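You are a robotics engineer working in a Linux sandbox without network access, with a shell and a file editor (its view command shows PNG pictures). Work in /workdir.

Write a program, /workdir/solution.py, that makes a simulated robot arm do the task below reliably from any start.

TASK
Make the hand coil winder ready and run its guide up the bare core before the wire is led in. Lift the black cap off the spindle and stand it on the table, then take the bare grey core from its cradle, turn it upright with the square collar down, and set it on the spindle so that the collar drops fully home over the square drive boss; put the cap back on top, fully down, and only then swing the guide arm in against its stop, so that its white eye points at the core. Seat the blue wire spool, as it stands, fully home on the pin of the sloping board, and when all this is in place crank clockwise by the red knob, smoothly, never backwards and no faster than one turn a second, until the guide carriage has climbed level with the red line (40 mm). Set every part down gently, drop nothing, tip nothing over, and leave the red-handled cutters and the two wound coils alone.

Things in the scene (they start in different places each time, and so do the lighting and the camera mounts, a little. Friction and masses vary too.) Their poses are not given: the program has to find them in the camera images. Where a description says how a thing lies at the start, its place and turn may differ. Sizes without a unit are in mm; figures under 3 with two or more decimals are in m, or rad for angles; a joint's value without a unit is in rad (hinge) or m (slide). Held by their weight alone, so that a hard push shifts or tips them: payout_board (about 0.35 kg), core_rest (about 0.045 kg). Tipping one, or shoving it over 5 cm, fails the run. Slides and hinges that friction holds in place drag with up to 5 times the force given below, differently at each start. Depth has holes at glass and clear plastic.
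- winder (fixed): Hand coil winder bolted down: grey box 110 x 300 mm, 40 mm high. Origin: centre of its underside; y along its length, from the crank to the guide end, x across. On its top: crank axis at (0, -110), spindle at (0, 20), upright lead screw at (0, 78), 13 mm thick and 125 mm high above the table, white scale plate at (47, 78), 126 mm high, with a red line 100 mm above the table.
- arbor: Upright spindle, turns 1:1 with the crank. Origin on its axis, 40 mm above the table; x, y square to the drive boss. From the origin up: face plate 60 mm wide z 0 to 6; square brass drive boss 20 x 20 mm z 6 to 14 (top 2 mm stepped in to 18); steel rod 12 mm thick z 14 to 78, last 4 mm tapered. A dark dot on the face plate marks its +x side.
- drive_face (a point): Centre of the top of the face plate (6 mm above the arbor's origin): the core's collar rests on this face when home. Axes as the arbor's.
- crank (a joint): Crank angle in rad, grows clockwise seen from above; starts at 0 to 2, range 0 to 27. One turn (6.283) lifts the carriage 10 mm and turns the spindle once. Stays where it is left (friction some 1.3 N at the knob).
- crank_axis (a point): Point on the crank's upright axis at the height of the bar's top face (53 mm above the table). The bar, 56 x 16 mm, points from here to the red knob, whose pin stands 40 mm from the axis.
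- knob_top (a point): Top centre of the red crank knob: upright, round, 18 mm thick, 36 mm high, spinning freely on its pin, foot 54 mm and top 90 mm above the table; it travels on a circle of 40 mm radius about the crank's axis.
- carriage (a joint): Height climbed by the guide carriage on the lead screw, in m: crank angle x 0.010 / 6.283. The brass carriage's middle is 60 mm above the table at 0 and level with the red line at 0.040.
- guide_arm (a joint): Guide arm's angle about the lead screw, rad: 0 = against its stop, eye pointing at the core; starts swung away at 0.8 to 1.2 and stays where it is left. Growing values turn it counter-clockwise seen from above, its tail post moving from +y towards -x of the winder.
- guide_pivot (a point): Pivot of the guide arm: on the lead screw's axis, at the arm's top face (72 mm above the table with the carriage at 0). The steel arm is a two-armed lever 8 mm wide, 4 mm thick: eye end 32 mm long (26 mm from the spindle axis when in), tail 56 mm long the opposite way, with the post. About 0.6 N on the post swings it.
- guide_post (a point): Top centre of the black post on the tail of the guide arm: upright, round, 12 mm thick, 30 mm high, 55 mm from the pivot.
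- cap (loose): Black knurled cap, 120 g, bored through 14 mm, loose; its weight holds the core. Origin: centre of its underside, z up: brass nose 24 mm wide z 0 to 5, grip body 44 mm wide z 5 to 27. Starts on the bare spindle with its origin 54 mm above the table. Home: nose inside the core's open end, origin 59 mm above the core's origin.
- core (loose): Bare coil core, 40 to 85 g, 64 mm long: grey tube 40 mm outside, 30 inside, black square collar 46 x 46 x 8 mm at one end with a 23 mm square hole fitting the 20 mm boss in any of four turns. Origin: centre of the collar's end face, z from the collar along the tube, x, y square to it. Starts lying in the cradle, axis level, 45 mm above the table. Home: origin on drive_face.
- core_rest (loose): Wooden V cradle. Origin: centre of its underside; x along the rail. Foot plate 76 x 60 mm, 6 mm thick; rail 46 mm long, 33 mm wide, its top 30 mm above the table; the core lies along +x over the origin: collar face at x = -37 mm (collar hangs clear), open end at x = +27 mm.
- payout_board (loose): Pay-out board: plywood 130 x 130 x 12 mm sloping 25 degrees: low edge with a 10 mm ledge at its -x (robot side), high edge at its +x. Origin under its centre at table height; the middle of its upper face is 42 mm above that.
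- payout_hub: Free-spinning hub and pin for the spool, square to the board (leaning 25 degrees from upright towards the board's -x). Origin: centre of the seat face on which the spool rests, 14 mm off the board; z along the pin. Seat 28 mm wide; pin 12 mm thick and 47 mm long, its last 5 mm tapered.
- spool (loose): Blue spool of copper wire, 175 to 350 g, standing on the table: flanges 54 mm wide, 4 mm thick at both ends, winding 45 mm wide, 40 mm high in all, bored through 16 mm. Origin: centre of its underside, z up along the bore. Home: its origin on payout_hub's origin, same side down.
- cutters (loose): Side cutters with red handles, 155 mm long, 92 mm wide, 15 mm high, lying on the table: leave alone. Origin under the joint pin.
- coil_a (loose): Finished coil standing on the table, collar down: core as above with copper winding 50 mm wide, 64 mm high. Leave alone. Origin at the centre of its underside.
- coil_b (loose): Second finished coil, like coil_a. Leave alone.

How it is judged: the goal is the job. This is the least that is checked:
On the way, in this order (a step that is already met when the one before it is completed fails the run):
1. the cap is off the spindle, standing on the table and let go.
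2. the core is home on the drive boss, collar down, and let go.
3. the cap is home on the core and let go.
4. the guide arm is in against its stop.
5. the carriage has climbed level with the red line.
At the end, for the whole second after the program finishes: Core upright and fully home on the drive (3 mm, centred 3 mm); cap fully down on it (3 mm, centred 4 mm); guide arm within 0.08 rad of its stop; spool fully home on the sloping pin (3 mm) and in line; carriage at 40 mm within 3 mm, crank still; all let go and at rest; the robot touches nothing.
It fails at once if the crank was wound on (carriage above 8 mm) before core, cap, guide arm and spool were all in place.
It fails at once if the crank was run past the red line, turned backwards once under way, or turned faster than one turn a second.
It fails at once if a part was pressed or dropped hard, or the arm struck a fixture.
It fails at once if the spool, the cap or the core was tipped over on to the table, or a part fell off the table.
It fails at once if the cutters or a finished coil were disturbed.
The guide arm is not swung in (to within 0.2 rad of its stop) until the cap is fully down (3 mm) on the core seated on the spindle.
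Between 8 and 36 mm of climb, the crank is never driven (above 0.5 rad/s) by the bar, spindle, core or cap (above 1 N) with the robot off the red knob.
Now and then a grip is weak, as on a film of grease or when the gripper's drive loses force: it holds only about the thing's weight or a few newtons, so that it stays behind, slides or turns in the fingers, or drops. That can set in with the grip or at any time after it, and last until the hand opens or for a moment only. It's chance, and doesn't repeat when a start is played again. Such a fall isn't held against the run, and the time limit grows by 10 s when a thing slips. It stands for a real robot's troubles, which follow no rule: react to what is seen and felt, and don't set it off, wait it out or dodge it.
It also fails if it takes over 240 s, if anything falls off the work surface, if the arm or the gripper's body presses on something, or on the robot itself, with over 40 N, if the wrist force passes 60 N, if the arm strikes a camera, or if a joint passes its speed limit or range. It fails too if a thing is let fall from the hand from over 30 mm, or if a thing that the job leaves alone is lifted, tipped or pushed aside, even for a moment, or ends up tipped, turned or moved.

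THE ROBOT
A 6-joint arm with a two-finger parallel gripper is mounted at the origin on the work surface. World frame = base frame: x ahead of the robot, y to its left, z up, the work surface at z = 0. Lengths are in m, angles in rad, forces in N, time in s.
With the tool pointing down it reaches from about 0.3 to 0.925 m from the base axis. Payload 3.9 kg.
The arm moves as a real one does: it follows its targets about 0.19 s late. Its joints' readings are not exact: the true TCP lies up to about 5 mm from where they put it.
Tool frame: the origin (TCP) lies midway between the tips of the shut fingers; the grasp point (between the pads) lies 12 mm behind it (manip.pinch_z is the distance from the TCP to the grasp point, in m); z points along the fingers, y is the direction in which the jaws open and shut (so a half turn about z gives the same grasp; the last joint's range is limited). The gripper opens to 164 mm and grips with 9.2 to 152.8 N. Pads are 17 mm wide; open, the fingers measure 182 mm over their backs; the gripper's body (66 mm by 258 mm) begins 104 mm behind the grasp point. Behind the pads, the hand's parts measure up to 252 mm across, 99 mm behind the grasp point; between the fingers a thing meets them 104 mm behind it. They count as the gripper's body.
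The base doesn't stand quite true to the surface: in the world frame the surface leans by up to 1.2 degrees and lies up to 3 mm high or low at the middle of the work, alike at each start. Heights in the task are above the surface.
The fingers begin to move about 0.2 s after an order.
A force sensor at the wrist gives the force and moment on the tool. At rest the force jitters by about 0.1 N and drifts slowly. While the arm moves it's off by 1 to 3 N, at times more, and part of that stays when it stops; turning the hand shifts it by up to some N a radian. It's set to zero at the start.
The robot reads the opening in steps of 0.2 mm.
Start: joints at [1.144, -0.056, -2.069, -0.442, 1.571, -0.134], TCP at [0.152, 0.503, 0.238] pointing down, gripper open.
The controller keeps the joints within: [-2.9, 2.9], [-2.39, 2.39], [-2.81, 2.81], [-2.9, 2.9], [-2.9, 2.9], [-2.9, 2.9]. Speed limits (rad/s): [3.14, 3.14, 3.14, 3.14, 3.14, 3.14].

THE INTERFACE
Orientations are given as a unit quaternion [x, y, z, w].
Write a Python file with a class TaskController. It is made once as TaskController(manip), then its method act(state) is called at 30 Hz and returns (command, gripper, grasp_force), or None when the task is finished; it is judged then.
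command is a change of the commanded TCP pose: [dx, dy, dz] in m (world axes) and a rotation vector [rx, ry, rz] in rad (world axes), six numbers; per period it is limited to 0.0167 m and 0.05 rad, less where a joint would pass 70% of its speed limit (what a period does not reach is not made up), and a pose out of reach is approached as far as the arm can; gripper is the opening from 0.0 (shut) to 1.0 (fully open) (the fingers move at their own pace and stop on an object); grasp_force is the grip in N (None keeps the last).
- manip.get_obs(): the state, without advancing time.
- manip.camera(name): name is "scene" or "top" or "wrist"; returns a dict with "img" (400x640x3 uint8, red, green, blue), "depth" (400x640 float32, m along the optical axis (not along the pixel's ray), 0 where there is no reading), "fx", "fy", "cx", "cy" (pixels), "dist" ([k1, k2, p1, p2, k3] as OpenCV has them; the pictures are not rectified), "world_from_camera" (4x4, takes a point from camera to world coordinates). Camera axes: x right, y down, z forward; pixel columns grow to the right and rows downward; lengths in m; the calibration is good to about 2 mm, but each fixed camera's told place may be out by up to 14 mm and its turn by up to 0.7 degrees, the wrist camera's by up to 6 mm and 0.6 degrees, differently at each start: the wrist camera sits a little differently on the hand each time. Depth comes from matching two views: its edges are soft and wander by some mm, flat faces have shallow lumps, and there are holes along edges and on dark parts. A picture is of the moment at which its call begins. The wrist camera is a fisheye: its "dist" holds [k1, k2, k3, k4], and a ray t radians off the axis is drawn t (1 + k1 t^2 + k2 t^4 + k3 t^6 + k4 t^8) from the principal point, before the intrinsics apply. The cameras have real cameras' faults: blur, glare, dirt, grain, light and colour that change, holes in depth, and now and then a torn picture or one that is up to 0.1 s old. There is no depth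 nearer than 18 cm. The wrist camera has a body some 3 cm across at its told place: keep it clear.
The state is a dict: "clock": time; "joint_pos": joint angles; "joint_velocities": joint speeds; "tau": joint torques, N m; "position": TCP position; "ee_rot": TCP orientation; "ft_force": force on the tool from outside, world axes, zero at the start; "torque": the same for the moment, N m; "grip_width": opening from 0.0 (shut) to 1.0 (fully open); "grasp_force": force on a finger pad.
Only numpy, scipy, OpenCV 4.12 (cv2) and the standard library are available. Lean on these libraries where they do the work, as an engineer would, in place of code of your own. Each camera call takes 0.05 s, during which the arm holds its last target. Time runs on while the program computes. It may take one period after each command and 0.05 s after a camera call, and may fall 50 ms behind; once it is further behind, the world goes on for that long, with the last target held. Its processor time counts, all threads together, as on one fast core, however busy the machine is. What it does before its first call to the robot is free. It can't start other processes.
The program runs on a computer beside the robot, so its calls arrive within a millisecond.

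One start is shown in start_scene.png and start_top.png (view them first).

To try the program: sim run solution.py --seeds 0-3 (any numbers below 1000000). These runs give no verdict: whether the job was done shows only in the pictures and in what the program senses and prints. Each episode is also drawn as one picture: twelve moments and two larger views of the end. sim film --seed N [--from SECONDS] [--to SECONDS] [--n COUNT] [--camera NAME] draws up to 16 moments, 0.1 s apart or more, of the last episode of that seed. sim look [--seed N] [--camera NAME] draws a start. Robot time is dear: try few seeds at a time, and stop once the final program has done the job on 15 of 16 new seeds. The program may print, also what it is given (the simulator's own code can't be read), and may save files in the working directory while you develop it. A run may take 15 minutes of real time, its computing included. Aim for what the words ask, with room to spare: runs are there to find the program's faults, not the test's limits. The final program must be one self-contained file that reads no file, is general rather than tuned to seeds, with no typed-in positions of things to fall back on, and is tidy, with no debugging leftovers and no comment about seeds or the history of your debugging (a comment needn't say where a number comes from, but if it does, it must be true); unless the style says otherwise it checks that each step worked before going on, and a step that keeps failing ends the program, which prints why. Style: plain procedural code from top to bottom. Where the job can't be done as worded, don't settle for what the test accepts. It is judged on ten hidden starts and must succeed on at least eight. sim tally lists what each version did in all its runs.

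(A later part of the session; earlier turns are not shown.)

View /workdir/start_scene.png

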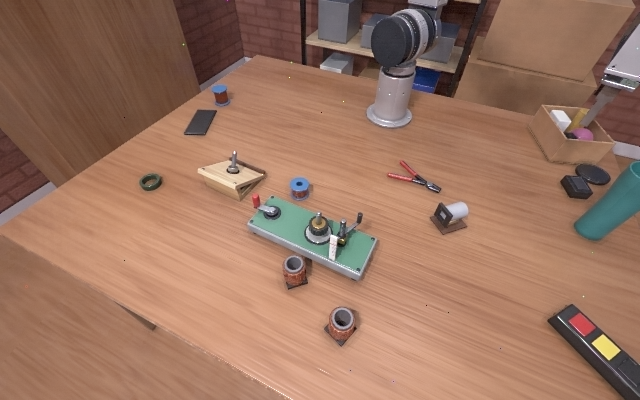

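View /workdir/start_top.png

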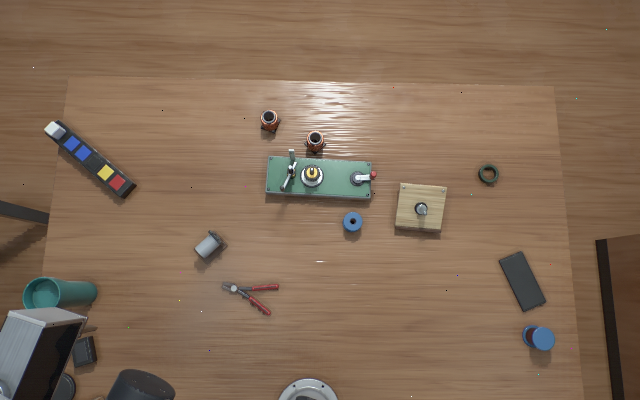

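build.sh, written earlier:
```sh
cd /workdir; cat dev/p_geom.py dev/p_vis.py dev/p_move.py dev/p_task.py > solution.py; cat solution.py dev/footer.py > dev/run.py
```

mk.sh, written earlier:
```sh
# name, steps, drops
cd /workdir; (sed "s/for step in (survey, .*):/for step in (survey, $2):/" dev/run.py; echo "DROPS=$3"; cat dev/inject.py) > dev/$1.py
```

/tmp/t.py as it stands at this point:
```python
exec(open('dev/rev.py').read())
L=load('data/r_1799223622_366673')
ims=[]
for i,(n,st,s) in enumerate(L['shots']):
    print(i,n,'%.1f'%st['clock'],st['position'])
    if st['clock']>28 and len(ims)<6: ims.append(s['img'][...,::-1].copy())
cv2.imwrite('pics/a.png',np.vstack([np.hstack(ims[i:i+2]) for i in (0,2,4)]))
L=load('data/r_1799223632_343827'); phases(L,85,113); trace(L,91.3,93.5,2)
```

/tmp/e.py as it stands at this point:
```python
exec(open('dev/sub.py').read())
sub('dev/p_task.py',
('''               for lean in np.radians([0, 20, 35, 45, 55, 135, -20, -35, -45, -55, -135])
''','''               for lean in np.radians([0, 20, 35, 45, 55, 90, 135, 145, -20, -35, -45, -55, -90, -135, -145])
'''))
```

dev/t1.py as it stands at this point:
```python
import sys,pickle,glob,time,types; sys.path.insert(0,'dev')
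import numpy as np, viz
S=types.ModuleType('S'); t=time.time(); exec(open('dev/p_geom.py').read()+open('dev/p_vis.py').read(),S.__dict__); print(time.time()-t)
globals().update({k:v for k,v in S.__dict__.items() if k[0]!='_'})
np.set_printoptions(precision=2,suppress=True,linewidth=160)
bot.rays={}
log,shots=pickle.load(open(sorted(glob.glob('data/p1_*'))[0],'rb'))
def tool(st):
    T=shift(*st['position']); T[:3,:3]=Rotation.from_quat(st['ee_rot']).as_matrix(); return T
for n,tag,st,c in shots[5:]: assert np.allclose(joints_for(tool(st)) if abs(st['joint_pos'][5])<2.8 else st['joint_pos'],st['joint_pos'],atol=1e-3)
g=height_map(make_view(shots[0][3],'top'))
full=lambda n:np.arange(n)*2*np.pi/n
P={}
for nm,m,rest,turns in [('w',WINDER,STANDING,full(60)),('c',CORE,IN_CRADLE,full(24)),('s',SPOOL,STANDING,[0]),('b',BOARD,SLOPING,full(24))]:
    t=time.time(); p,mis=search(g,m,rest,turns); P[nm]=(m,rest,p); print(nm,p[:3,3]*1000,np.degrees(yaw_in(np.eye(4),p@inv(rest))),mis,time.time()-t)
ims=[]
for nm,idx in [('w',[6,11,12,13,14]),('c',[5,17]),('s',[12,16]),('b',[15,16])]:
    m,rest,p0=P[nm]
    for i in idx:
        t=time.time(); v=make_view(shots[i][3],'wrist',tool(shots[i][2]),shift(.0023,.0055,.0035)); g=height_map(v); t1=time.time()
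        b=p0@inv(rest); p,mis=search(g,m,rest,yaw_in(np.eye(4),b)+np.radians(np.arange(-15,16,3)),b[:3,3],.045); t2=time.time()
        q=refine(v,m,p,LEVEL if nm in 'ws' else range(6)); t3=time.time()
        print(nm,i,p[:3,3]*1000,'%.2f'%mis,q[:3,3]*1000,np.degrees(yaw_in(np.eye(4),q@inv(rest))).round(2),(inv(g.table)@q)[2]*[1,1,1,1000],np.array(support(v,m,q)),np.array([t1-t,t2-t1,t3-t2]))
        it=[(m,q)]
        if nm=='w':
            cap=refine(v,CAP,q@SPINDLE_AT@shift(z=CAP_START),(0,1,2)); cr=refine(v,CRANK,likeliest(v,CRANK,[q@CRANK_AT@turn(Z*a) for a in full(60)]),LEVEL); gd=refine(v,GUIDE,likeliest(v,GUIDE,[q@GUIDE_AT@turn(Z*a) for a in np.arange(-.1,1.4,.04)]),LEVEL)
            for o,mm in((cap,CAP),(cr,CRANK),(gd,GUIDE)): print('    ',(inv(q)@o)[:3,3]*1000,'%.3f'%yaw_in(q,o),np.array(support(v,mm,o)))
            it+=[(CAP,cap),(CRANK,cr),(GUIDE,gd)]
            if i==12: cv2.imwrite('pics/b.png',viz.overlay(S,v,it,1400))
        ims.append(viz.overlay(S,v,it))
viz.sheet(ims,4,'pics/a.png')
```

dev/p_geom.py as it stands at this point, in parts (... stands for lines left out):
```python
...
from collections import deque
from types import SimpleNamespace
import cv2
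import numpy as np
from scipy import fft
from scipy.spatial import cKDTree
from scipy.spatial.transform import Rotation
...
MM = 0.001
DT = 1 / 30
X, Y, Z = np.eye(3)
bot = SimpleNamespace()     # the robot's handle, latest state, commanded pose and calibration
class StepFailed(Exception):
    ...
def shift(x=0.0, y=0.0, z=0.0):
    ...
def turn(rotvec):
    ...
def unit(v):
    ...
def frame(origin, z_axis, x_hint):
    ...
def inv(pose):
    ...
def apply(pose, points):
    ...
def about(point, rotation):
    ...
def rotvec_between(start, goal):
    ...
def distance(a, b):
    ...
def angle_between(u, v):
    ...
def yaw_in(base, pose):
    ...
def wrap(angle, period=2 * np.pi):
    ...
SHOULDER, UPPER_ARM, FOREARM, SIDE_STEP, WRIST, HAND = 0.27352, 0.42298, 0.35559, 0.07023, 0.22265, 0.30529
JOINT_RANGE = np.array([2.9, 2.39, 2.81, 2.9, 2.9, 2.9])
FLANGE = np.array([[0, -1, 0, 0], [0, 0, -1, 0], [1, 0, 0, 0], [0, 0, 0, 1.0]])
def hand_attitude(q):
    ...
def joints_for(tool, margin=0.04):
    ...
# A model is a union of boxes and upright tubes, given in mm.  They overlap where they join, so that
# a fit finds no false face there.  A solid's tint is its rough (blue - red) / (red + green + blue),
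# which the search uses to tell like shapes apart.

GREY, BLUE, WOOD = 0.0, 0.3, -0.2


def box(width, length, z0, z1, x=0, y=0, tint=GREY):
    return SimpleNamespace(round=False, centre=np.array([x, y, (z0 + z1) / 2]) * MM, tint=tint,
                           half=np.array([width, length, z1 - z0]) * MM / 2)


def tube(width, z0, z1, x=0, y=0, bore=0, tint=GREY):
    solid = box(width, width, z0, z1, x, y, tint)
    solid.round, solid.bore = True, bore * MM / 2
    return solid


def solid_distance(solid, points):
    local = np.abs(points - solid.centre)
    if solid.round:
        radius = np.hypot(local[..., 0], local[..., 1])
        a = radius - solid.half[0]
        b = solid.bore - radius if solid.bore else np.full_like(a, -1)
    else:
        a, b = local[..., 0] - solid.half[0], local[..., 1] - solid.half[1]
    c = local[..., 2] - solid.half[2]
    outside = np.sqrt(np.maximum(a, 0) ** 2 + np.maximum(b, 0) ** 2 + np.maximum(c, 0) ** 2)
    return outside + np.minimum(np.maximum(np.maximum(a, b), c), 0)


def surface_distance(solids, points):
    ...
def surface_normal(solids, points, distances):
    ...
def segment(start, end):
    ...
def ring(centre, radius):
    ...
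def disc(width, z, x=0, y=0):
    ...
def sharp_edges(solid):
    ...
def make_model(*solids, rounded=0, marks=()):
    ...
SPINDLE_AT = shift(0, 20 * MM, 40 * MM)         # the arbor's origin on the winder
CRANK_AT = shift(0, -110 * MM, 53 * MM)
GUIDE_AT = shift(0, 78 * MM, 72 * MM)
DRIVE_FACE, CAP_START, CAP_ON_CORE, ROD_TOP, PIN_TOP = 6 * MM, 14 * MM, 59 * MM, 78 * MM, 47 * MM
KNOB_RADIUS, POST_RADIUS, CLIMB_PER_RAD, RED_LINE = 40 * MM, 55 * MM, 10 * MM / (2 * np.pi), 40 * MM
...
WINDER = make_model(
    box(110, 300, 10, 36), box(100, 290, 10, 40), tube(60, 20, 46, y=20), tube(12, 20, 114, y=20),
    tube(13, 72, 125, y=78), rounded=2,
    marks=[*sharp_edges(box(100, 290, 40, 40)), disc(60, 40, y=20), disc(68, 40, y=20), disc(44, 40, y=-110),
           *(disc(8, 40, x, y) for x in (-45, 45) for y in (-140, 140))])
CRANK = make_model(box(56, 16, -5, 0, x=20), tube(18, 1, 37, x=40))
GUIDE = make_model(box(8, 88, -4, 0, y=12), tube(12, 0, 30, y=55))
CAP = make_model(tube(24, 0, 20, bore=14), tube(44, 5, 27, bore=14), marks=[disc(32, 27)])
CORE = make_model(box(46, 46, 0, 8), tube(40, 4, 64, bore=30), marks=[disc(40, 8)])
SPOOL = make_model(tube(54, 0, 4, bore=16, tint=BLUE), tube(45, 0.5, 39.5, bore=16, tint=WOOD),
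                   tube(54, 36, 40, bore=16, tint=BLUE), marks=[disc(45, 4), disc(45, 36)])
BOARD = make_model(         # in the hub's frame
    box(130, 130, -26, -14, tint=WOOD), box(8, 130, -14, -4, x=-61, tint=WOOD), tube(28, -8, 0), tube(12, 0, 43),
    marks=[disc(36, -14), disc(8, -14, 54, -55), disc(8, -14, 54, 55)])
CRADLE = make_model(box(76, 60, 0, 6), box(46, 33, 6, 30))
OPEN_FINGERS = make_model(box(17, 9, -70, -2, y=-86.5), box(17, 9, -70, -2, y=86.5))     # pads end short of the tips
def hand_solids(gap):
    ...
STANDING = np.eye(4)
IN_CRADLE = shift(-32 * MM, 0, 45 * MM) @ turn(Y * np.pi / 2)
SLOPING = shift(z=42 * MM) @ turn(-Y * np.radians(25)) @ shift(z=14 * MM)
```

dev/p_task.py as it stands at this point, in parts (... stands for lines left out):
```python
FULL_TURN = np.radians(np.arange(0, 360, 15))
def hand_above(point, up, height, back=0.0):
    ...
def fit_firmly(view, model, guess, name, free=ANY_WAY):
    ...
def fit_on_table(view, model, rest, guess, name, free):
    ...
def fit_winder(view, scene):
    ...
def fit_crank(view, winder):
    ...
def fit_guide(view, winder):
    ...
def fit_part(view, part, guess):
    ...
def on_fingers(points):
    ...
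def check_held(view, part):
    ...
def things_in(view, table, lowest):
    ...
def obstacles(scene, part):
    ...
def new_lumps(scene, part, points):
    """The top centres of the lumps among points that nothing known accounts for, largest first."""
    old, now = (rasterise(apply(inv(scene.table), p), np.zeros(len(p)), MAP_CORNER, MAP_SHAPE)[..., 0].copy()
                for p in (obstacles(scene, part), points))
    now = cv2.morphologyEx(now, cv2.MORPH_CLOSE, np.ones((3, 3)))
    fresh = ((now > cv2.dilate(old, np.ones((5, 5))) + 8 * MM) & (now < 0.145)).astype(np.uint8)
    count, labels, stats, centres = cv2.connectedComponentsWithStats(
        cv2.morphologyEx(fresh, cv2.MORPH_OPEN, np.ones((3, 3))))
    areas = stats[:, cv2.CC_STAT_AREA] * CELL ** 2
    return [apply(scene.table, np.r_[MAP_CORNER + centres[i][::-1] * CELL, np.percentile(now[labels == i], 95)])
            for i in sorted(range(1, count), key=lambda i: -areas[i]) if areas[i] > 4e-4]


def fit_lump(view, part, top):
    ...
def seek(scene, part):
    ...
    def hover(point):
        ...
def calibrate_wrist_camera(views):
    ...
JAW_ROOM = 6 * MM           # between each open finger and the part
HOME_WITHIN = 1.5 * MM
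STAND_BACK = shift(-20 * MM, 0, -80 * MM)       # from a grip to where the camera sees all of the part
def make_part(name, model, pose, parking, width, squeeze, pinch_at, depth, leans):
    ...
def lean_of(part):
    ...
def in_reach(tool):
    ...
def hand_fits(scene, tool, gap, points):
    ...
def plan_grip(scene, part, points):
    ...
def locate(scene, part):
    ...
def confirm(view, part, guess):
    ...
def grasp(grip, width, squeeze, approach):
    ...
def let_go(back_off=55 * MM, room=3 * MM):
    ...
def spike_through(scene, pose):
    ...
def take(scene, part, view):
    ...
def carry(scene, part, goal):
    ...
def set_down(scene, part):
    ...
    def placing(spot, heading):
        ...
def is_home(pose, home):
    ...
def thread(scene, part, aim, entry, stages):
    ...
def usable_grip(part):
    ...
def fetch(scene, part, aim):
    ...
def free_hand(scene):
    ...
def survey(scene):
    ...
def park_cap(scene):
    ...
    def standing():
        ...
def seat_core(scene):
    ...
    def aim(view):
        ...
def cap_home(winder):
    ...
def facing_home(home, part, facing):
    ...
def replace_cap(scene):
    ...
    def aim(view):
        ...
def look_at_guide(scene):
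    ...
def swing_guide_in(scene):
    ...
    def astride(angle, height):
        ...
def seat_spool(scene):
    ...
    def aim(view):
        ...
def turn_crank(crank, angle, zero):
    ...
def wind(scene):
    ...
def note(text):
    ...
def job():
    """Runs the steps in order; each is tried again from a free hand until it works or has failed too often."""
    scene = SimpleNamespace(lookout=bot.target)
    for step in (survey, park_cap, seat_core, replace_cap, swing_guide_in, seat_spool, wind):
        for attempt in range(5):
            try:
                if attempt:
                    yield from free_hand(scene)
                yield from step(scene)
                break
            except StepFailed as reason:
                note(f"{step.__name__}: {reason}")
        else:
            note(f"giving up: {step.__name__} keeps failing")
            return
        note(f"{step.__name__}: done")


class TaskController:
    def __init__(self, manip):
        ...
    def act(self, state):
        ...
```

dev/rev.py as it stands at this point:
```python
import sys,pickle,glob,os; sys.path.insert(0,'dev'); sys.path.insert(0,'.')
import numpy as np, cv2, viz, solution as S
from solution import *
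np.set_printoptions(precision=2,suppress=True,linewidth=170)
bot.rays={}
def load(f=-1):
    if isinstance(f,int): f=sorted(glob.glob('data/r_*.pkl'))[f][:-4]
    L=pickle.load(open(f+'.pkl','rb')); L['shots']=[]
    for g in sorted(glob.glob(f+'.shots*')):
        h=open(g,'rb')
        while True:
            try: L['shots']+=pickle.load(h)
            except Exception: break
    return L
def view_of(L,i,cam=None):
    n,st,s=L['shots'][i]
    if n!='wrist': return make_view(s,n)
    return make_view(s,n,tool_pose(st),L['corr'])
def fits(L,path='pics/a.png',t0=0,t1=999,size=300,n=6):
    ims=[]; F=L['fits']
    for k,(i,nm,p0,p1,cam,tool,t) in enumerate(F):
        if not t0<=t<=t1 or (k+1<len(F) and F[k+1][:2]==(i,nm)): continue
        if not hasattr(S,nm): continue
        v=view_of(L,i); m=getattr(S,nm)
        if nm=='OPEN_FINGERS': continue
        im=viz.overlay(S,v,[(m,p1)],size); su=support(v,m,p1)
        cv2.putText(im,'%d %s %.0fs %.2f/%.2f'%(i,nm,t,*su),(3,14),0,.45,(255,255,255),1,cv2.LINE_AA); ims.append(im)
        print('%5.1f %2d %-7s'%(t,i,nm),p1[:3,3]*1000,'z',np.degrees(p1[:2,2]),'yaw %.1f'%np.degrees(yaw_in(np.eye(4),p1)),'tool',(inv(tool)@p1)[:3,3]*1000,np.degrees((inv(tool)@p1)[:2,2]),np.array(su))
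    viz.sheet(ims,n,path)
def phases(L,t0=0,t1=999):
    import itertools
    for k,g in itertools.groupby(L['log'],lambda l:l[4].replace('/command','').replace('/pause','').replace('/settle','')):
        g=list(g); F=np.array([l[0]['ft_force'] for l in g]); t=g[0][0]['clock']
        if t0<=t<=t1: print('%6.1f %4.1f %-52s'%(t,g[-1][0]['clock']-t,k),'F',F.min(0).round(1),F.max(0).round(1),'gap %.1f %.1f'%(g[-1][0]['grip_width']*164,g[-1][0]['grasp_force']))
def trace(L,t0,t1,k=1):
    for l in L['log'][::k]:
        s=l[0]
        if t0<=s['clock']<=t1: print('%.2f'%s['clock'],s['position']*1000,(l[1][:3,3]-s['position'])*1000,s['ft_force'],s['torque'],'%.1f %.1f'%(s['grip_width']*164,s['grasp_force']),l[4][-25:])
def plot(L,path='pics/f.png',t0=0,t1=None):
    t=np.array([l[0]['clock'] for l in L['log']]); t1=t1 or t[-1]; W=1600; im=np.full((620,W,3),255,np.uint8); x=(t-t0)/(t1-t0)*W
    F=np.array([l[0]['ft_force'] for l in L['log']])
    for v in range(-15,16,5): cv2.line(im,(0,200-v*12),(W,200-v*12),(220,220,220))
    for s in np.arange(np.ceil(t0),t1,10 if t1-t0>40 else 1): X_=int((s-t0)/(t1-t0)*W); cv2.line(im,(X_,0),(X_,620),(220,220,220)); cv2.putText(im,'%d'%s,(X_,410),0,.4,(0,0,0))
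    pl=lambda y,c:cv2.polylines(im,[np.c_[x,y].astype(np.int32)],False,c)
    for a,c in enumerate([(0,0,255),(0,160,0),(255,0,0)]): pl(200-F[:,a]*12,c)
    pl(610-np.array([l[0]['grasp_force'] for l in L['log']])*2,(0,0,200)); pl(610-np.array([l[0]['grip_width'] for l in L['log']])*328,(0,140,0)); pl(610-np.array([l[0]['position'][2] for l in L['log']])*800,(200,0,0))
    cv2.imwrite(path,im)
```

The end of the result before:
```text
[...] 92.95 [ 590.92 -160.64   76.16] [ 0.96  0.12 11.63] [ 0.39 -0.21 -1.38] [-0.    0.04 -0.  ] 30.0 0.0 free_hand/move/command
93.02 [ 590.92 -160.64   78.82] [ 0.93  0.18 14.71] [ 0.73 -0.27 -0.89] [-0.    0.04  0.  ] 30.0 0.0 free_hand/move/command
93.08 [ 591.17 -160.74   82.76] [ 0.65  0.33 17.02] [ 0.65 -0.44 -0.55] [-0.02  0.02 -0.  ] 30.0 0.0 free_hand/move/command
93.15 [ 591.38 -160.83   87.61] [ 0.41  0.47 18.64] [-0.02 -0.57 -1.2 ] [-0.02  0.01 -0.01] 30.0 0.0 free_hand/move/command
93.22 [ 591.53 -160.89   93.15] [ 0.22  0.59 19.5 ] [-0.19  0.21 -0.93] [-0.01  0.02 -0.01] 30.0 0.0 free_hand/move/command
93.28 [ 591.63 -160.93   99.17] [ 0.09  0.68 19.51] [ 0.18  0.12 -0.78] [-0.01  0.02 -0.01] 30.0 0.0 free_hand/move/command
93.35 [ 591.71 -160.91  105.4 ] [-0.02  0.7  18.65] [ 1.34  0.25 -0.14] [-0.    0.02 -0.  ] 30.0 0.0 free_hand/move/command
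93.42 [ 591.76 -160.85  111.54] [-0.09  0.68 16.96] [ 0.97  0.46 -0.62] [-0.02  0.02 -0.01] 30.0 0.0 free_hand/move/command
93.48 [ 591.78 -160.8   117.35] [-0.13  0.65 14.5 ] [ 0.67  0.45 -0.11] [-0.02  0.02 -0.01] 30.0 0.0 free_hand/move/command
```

```bash
cd /workdir && cat > /tmp/t.py <<'EOF'
exec(open('dev/rev.py').read())
L=load('data/r_1799223622_366673')
def hm(i):
    v=view_of(L,i); g=height_map(v); 
    im=cv2.applyColorMap(np.clip(g.height*3000,0,255).astype(np.uint8),cv2.COLORMAP_JET); im[g.known==0]=0
    return cv2.resize(im[40:260,180:400],None,fx=2,fy=2,interpolation=0)
a=np.hstack([hm(0),hm(11),hm(13)]); b=np.hstack([hm(10),hm(15),hm(16)])
c=np.hstack([cv2.resize(L['shots'][i][2]['img'][...,::-1],(660,412)) for i in (10,15)])
cv2.imwrite('pics/a.png',np.vstack([a,b,c]))
for f in L['fits']:
    if f[-1]>48: print(f[0],f[1],f[3][:3,3],f[3][:3,2],np.array(support(view_of(L,f[0]),CORE,f[3])))
EOF
python3 /tmp/t.py
```

View /workdir/pics/a.png

```text
14 CORE [0.41 0.21 0.05] [-0.55  0.83  0.  ] [0. 0.]
14 CORE [0.37 0.26 0.05] [ 0.55 -0.83  0.  ] [0. 0.]
14 CORE [0.41 0.21 0.05] [-0.55  0.83  0.  ] [0. 0.]
15 CORE [0.38 0.14 0.  ] [-0.02  0.07  1.  ] [0.29 0.15]
15 CORE [0.38 0.14 0.  ] [0.01 0.05 1.  ] [0.3  0.15]
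15 CORE [0.38 0.14 0.  ] [0.01 0.06 1.  ] [0.3  0.16]
15 CORE [0.38 0.15 0.01] [ 0.13 -0.29  0.95] [0.12 0.34]
15 CORE [0.36 0.15 0.  ] [ 0.27 -0.3   0.92] [0.05 0.37]
15 CORE [ 0.39  0.15 -0.  ] [-0.22 -0.36  0.91] [0.05 0.33]
15 CORE [0.37 0.14 0.  ] [ 0.35 -0.14  0.93] [0.1  0.35]
15 CORE [ 0.37  0.14 -0.  ] [0.34 0.05 0.94] [0.1  0.25]
15 CORE [0.36 0.14 0.  ] [ 0.41 -0.18  0.89] [0.09 0.34]
15 CORE [0.36 0.15 0.  ] [ 0.4  -0.19  0.9 ] [0.06 0.34]
15 CORE [0.36 0.14 0.  ] [0.39 0.03 0.92] [0.1  0.37]
15 CORE [0.38 0.15 0.  ] [ 0.04 -0.4   0.91] [0.04 0.35]
15 CORE [0.38 0.15 0.  ] [-0.    0.01  1.  ] [0.37 0.08]
15 CORE [0.38 0.15 0.  ] [-0.    0.01  1.  ] [0.37 0.08]
15 CORE [0.38 0.15 0.  ] [-0.01  0.01  1.  ] [0.35 0.08]
17 CORE [0.41 0.21 0.05] [-0.55  0.83  0.  ] [0. 0.]
17 CORE [0.37 0.26 0.05] [ 0.55 -0.83  0.  ] [0. 0.]
17 CORE [0.41 0.21 0.05] [-0.55  0.83  0.  ] [0. 0.]
```

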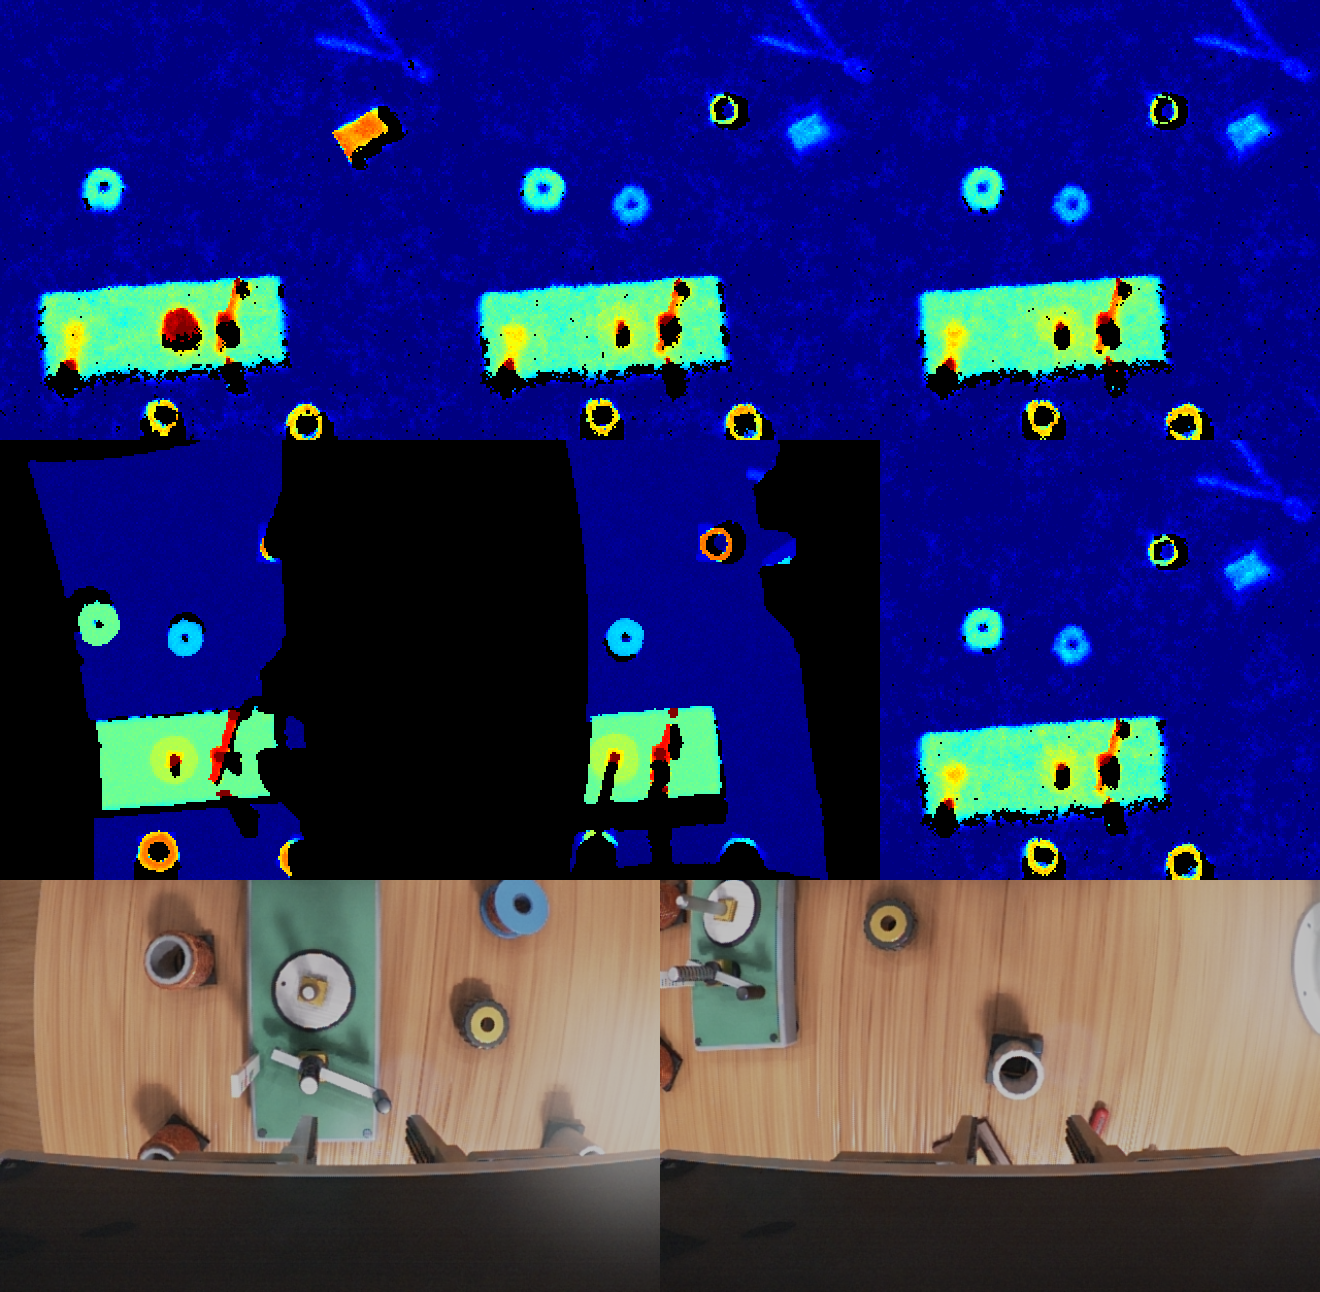

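```bash
cd /workdir && cat > /tmp/e.py <<'EOF'
exec(open('dev/sub.py').read())
sub('dev/p_geom.py',
('''def box(width, length, z0, z1, x=0, y=0, tint=GREY):
    return SimpleNamespace(round=False, centre=np.array([x, y, (z0 + z1) / 2]) * MM, tint=tint,
                           half=np.array([width, length, z1 - z0]) * MM / 2)


def tube(width, z0, z1, x=0, y=0, bore=0, tint=GREY):
    solid = box(width, width, z0, z1, x, y, tint)
    solid.round, solid.bore = True, bore * MM / 2
    return solid
''','''def box(width, length, z0, z1, x=0, y=0, bore=0, tint=GREY):
    return SimpleNamespace(round=False, centre=np.array([x, y, (z0 + z1) / 2]) * MM, tint=tint,
                           half=np.array([width, length, z1 - z0]) * MM / 2, bore=bore * MM / 2)


def tube(width, z0, z1, x=0, y=0, bore=0, tint=GREY):
    solid = box(width, width, z0, z1, x, y, bore, tint)
    solid.round = True
    return solid
'''),
('''        a, b = local[..., 0] - solid.half[0], local[..., 1] - solid.half[1]
''','''        a, b = local[..., 0] - solid.half[0], local[..., 1] - solid.half[1]
        if solid.bore:      # a square hole
            a = np.maximum(a, solid.bore - np.maximum(local[..., 0], local[..., 1]))
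'''),
("CORE = make_model(box(46, 46, 0, 8),","CORE = make_model(box(46, 46, 0, 8, bore=23),"))
sub('dev/p_task.py',
('''    fresh = ((now > cv2.dilate(old, np.ones((5, 5))) + 8 * MM) & (now < 0.145)).astype(np.uint8)
    count, labels, stats, centres = cv2.connectedComponentsWithStats(
        cv2.morphologyEx(fresh, cv2.MORPH_OPEN, np.ones((3, 3))))
    areas = stats[:, cv2.CC_STAT_AREA] * CELL ** 2
    return [apply(scene.table, np.r_[MAP_CORNER + centres[i][::-1] * CELL, np.percentile(now[labels == i], 95)])
            for i in sorted(range(1, count), key=lambda i: -areas[i]) if areas[i] > 4e-4]
''','''    growth = now - cv2.dilate(old, np.ones((5, 5)))
    fresh = (growth > 8 * MM) & (now < 0.145)
    _, labels = cv2.connectedComponents(cv2.dilate(fresh.astype(np.uint8), np.ones((3, 3))))
    volumes = np.bincount(labels[fresh], growth[fresh], 1) * CELL ** 2
    lumps = [fresh & (labels == i) for i in np.argsort(-volumes) if volumes[i] > 3e-6]
    bot.dbg = np.sort(volumes)[::-1][:5] * 1e6
    return [apply(scene.table, np.r_[MAP_CORNER + np.argwhere(lump).mean(axis=0) * CELL, np.percentile(now[lump], 95)])
            for lump in lumps]
'''))
EOF
python3 /tmp/e.py && sh dev/build.sh && cat >> dev/rev.py <<'EOF'
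def replay_survey(L):
    """runs the survey open loop on a recording, returns the scene"""
    it=iter(L['shots']); cur={}
    def ph(name):
        n,st,s=next(it); cur['st']=st; return s
    old=S.photograph; S.photograph=ph
    class M:
        def get_obs(s): return cur['st']
    TaskController(M()); bot.state=dict(L['log'][0][0]); bot.state['joint_velocities']=np.zeros(6); bot.target=tool_pose(bot.state)
    sc=SimpleNamespace(lookout=bot.target)
    for _ in survey(sc): pass
    S.photograph=old
    return sc
EOF
cat > /tmp/t.py <<'EOF'
exec(open('dev/rev.py').read())
import time
def last(L,nm,t):
    return [f for f in L['fits'] if f[1]==nm and f[-1]<t][-1][3]
L=load('data/r_1799223622_366673'); sc=replay_survey(L); sc.cap.pose=last(L,'CAP',25)
for i in range(10,19):
    v=view_of(L,i)
    if v.tool is None: pts=things_in(v,sc.table,12*MM)+sc.top_error
    else: pts=things_in(v,sc.table,6*MM)
    l=new_lumps(sc,sc.core,pts); print(i,L['shots'][i][0],bot.dbg,[x*1000 for x in l])
v=view_of(L,15); t=time.time(); p=fit_lump(v,sc.core,new_lumps(sc,sc.core,things_in(v,table_in(v),6*MM))[0]); print(p,time.time()-t, p is not None and support(v,CORE,p))
for f,part,t0 in (('data/r_1799223628_325555','cap',16),('data/r_1799223160_346688','spool',16),('data/r_1799223163_366673','cap',14)):
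    L=load(f); sc=replay_survey(L); print(f,L['notes'])
    for i,(n,st,s) in enumerate(L['shots']):
        if st['clock']>t0 and abs(st['position'][2]-.16)<.003:
            if st['clock']>77: sc.core.pose=last(L,'CORE',80)
            v=view_of(L,i); l=new_lumps(sc,getattr(sc,part),things_in(v,sc.table,6*MM)); print(i,'%.0f'%st['clock'],bot.dbg,[x*1000 for x in l])
EOF
python3 /tmp/t.py
```

```text
10 wrist [11.38  0.36  0.11  0.06  0.05] [array([384.78, 129.55,  65.73])]
11 top [20.73  0.85  0.83  0.71  0.63] [array([375.97, 144.24,  55.25])]
12 wrist [11.57  0.35  0.22  0.16  0.12] [array([385.18, 129.69,  65.99])]
13 top [18.42  0.93  0.77  0.62  0.59] [array([377.39, 143.47,  55.86])]
14 wrist [13.5   0.63  0.12  0.1   0.06] [array([384.66, 129.17,  66.59])]
15 wrist [45.29  0.07  0.05  0.05  0.05] [array([377.3 , 139.12,  67.22])]
16 top [23.22  1.04  0.78  0.57  0.48] [array([377.72, 145.62,  57.1 ])]
17 wrist [11.85  0.71  0.16  0.11  0.06] [array([385.05, 129.46,  65.94])]
18 top [22.91  0.85  0.61  0.42  0.38] [array([377.88, 144.49,  55.12])]
[[ 1.    0.06 -0.01  0.38]
 [-0.06  1.    0.01  0.15]
 [ 0.01 -0.01  1.    0.  ]
 [ 0.    0.    0.    1.  ]] 7.529059171676636 (np.float64(0.3543307086614173), np.float64(0.007874015748031496))
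data/r_1799223628_325555 [(8.3167, 'survey: done'), (16.125, "INJECT ('park_cap/set_down/carry', 0.7) at [0.619 0.008 0.15 ]"), (16.7917, 'park_cap: the cap slipped out of the fingers'), (59.1583, 'park_cap: done'), (77.4083, 'seat_core: done'), (86.3833, "INJECT ('replace_cap/thread/move', 0.1) at [0.662 0.045 0.149]"), (87.05, 'replace_cap: the cap slipped out of the fingers'), (103.5083, 'replace_cap: done')]
6 19 [36.28  0.11  0.06  0.06  0.05] [array([441.19,  36.97,  32.03])]
7 20 [36.71  0.06  0.06  0.05  0.  ] [array([440.39,  37.63,  31.79])]
25 89 [46.63  0.55  0.06  0.05  0.05] [array([844.93, -71.19,  36.11])]
26 90 [42.53  0.46  0.06  0.05  0.05] [array([845.96, -72.37,  36.15])]
data/r_1799223160_346688 [(7.65, 'survey: done'), (15.4667, "INJECT ('seat_spool/carry', 1.6) at [ 0.422 -0.154  0.151]"), (16.2, 'seat_spool: the spool slipped out of the fingers'), (36.9333, "INJECT ('seat_spool/thread/move', 0.2) at [ 0.381 -0.286  0.127]"), (37.6667, 'seat_spool: the spool slipped out of the fingers'), (58.4917, 'seat_spool: done')]
6 19 [7.34 3.06 0.24 0.1  0.06] [array([ 247.76, -189.58,   45.1 ]), array([ 526.  , -376.05,   77.15])]
8 27 [86.59  0.06  0.  ] [array([ 239.84, -170.08,   45.57])]
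13 41 [87.21 12.22  0.28  0.06  0.06] [array([ 307.18, -284.08,   47.  ]), array([ 529.78, -365.95,   77.23])]
14 42 [88.95  2.39  0.13  0.06  0.05] [array([ 306.33, -283.34,   47.06])]
data/r_1799223163_366673 [(7.5583, 'survey: done'), (14.8917, "INJECT ('park_cap/set_down/carry', 0.35) at [0.647 0.017 0.147]"), (15.5583, 'park_cap: the cap slipped out of the fingers'), (18.025, 'park_cap: there is no room to grip the cap'), (19.025, 'park_cap: there is no room to grip the cap'), (19.125, 'park_cap: there is no room to grip the cap'), (19.225, 'park_cap: there is no room to grip the cap'), (19.225, 'giving up: park_cap keeps failing')]
6 17 [35.75  0.12  0.05  0.  ] [array([516.25,  10.83,  31.96])]
7 18 [37.22  0.1   0.07  0.06  0.05] [array([516.61,  11.24,  31.72])]
```

```bash
cd /workdir && sed -i '/bot.dbg/d' dev/p_task.py && sh dev/build.sh
sh dev/mk.sh tC "park_cap, seat_core" "[('seat_core/carry',2.0),('seat_core/thread/move',0.2)]"
sh dev/mk.sh tE "park_cap, seat_core" "[('seat_core/carry',1.3)]"
sh dev/mk.sh tF "park_cap, seat_core" "[('seat_core/carry',2.7)]"
sim run dev/tC.py --seeds 9 > /tmp/C.log 2>&1 & sim run dev/tE.py --seeds 11 > /tmp/E.log 2>&1 & sim run dev/tF.py --seeds 12 > /tmp/F.log 2>&1; wait; tail -n 40 /tmp/C.log /tmp/E.log /tmp/F.log
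```

```text
==> /tmp/C.log <==
seed 9: ran (67.54 s, 6.77 s of it while the program computed)
  peaks (forces smoothed over 0.04 s; joint_speed as a share of its limit): {'wrist_N': 2.89, 'joint_speed': 0.43}
  printed:
       7.7 s  survey: done
      20.3 s  park_cap: done
      28.8 s  INJECT ('seat_core/carry', 2.0) at [0.505 0.157 0.194]
      29.5 s  seat_core: the core slipped out of the fingers
      58.7 s  INJECT ('seat_core/thread/move', 0.2) at [0.649 0.026 0.173]
      59.3 s  seat_core: the core slipped out of the fingers
      65.9 s  seat_core: done
    saved /workdir/data/r_1799224196_366673
seed 9 drawn, picture: /workdir/pics/film_17_9.png
1 run

==> /tmp/E.log <==
seed 11: ran (53.65 s, 4.4 s of it while the program computed)
  peaks (forces smoothed over 0.04 s; joint_speed as a share of its limit): {'wrist_N': 5.64, 'joint_speed': 0.47}
  printed:
       8.0 s  survey: done
      20.7 s  park_cap: done
      28.7 s  INJECT ('seat_core/carry', 1.3) at [0.508 0.284 0.194]
      29.3 s  seat_core: the core slipped out of the fingers
      52.1 s  seat_core: done
    saved /workdir/data/r_1799224203_353879
seed 11 drawn, picture: /workdir/pics/film_18_11.png
1 run

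==> /tmp/F.log <==
seed 12: ran (51.94 s, 4.33 s of it while the program computed)
  peaks (forces smoothed over 0.04 s; joint_speed as a share of its limit): {'wrist_N': 6.13, 'joint_speed': 0.41}
  printed:
       8.3 s  survey: done
      20.9 s  park_cap: done
      30.0 s  INJECT ('seat_core/carry', 2.7) at [0.634 0.088 0.195]
      30.6 s  seat_core: the core slipped out of the fingers
      50.3 s  seat_core: done
    saved /workdir/data/r_1799224200_350950
seed 12 drawn, picture: /workdir/pics/film_16_12.png
1 run
```

View /workdir/pics/film_18_11.png

View /workdir/pics/film_16_12.png

```bash
cd /workdir && sim tally | tail -8; cat > /tmp/t.py <<'EOF'
exec(open('dev/rev.py').read())
L=load('data/r_1799224200_350950'); phases(L,30,52)
L=load('data/r_1799223632_343827'); plot(L,'pics/f.png',84,112)
EOF
python3 /tmp/t.py
```

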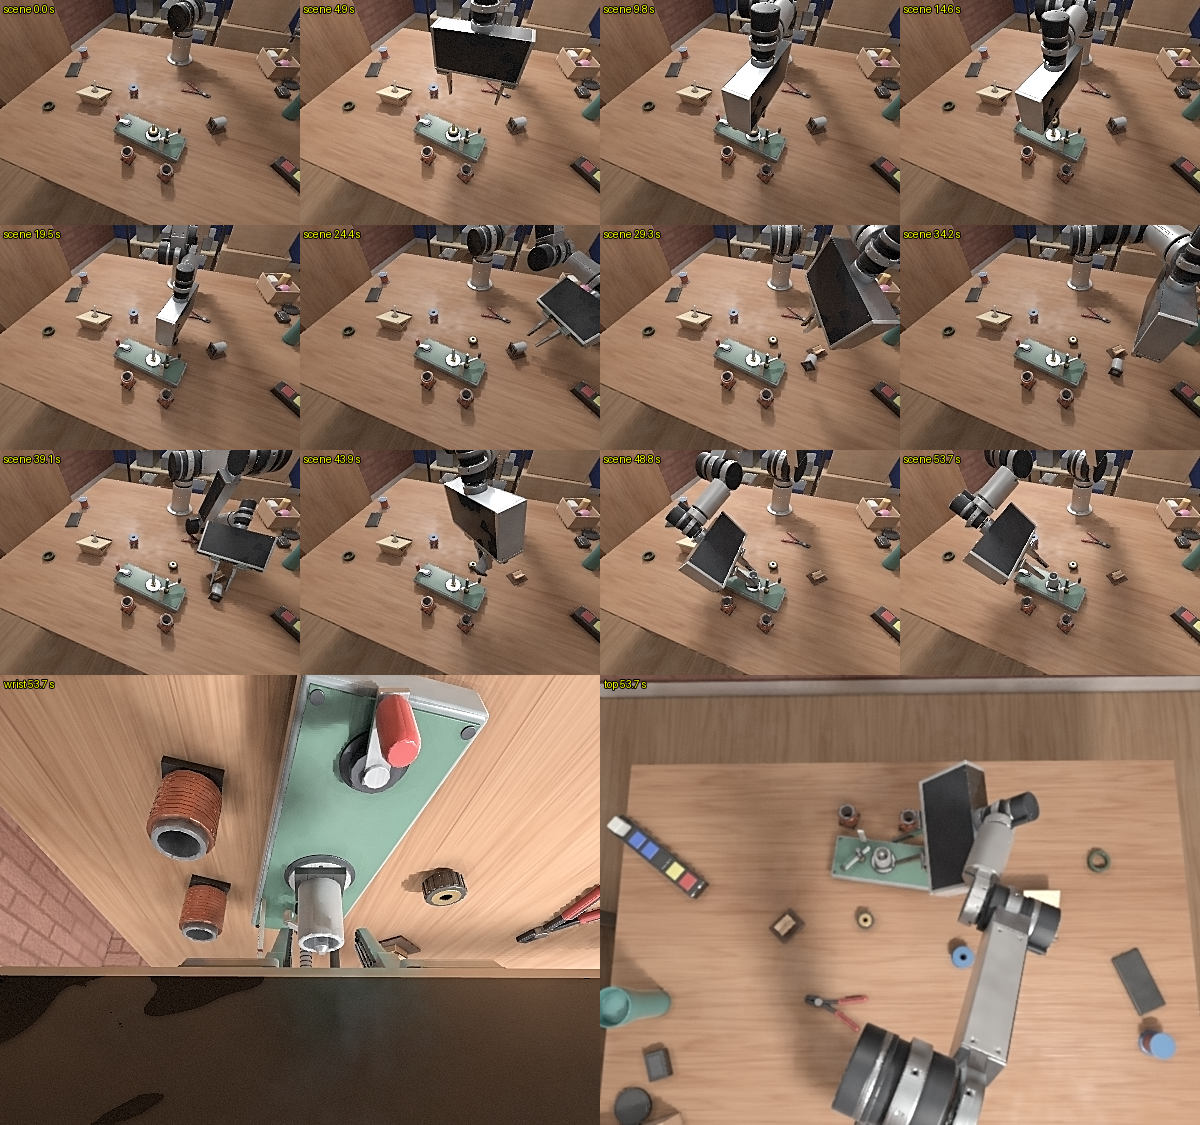

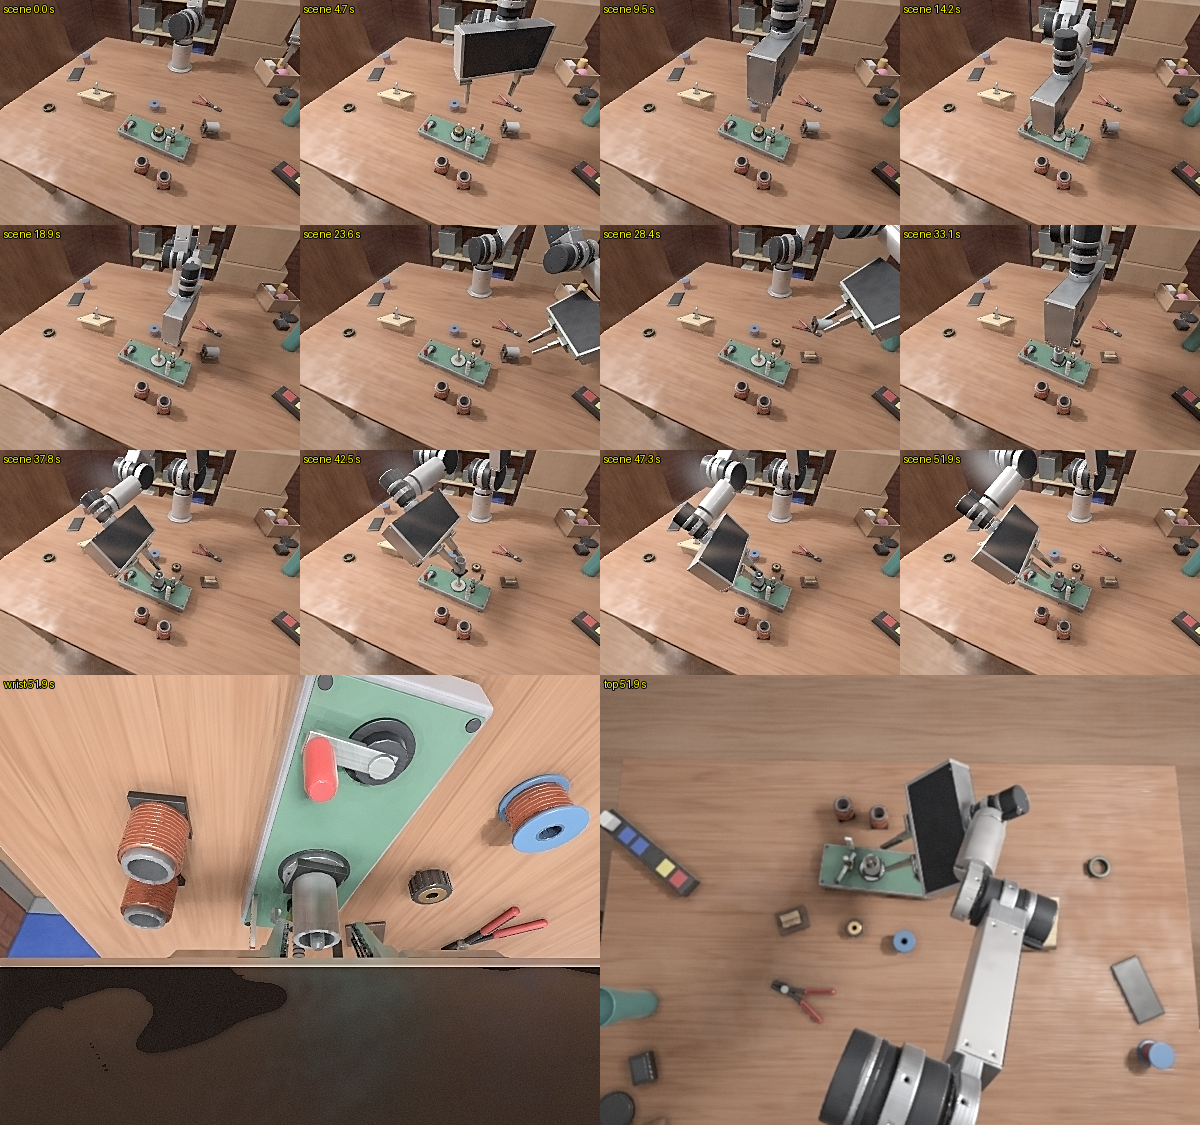

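```text
version 8, dev/tB.py: 1 runs, on seeds 8; peak wrist force 4 N, highest fall 78 mm, largest shift of a thing to be left alone 0 mm
version 9, dev/tC.py: 1 runs, on seeds 9; peak wrist force 6 N, highest fall 43 mm, largest shift of a thing to be left alone 0 mm
version 10, dev/tA.py: 1 runs, on seeds 7; peak wrist force 6 N, highest fall 103 mm, largest shift of a thing to be left alone 0 mm
version 11, dev/tD.py: 1 runs, on seeds 10; peak wrist force 17 N, highest fall 0 mm, largest shift of a thing to be left alone 0 mm
version 12, dev/tF.py: 1 runs, on seeds 12; peak wrist force 6 N, highest fall 81 mm, largest shift of a thing to be left alone 0 mm
version 13, dev/tE.py: 1 runs, on seeds 11; peak wrist force 6 N, highest fall 119 mm, largest shift of a thing to be left alone 0 mm
version 14, dev/tC.py: 1 runs, on seeds 9; peak wrist force 3 N, highest fall 71 mm, largest shift of a thing to be left alone 0 mm
The program as it stands hasn't run.
  30.5  0.1 seat_core/thread/look/hold                           F [-0.7 -0.5 -1.3] [-0.4  0.1  0.5] gap 21.0 0.0
  30.6  0.6 free_hand/open_jaws/hold                             F [-0.8 -0.6 -1.2] [0.1 0.7 0.3] gap 48.4 0.0
  31.2  0.1 free_hand/move                                       F [-0.1  0.3  0.2] [-0.   0.5  0.2] gap 49.7 0.0
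  31.3  1.0 seat_core/fetch/locate/seek/hover/travel/move        F [-1.2 -2.1 -0.4] [2.  1.7 2. ] gap 49.9 0.0
  32.4  0.4 seat_core/fetch/locate/seek/hover/look/hold          F [-0.5 -0.  -0.6] [0.2 2.  0.2] gap 49.9 0.0
  32.8  0.5 seat_core/fetch/locate/seek/hover/travel/move        F [-0.5 -0.1 -0.3] [0.8 1.3 0.5] gap 49.9 0.0
  33.4  0.3 seat_core/fetch/locate/seek/hover/look/hold          F [-0.8 -0.4 -0.3] [0.1 0.2 0.7] gap 49.9 0.0
  33.7  2.6 seat_core/fetch/locate/travel/move                   F [-0.6 -2.7 -1.5] [2.  3.3 1.4] gap 51.9 0.0
  36.4  0.4 seat_core/fetch/locate/look/hold                     F [-0.6 -0.5 -0.6] [0.4 0.6 0.3] gap 51.9 0.0
  36.8  0.6 seat_core/fetch/take/grasp/move                      F [-0.1 -0.4  0.2] [1.4 0.6 2.1] gap 51.9 0.0
  37.4  1.4 seat_core/fetch/take/grasp/slide                     F [-1.  -0.8 -1.8] [1.3 1.  0.8] gap 51.9 0.0
  38.8  0.7 seat_core/fetch/take/grasp/close_jaws                F [-0.2 -0.   0.2] [-0.   0.1  0.6] gap 39.6 40.0
  39.6  0.7 seat_core/fetch/take/slide                           F [-0.5 -1.3 -1.5] [5.1 0.5 0.5] gap 38.7 39.8
  40.3  0.2 seat_core/fetch/take/look/hold                       F [-0.1 -0.1 -0.6] [ 0.2  0.1 -0.3] gap 38.7 39.8
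  40.5  1.9 seat_core/fetch/take/slide                           F [-0.7 -0.9 -1.4] [0.9 0.9 0.5] gap 38.7 39.8
  42.4  0.9 seat_core/carry/travel/move                          F [-1.  -1.  -1.2] [1.  0.5 0.6] gap 38.7 39.8
  43.4  0.3 seat_core/thread/look/hold                           F [-0.4 -0.8 -1.2] [0.1 0.4 0.8] gap 38.7 39.8
  43.8  0.5 seat_core/thread/move                                F [-0.5 -0.3 -0.5] [0.4 0.6 0.6] gap 38.7 39.8
  44.3  4.1 seat_core/thread/slide                               F [-1.7 -0.7 -1.1] [0.7 0.8 5.4] gap 38.7 39.8
  48.4  0.3 seat_core/thread/look/hold                           F [-1.5 -0.   6.2] [-1.2  0.3  6.6] gap 38.7 39.8
  48.7  0.4 seat_core/thread/let_go/open_jaws/hold               F [-1.5  0.1 -0.2] [0.2 0.2 6.3] gap 43.0 0.0
  49.2  0.6 seat_core/thread/let_go/move                         F [-1.2 -0.3 -1.4] [1.  1.5 1.2] gap 45.7 0.0
  49.8  0.4 seat_core/thread/look/hold                           F [-0.6 -0.7 -0.2] [0.5 0.6 1.3] gap 45.7 0.0
  50.3  0.0                                                      F [-0.3  0.4 -0. ] [-0.3  0.4 -0. ] gap 45.7 0.0
```

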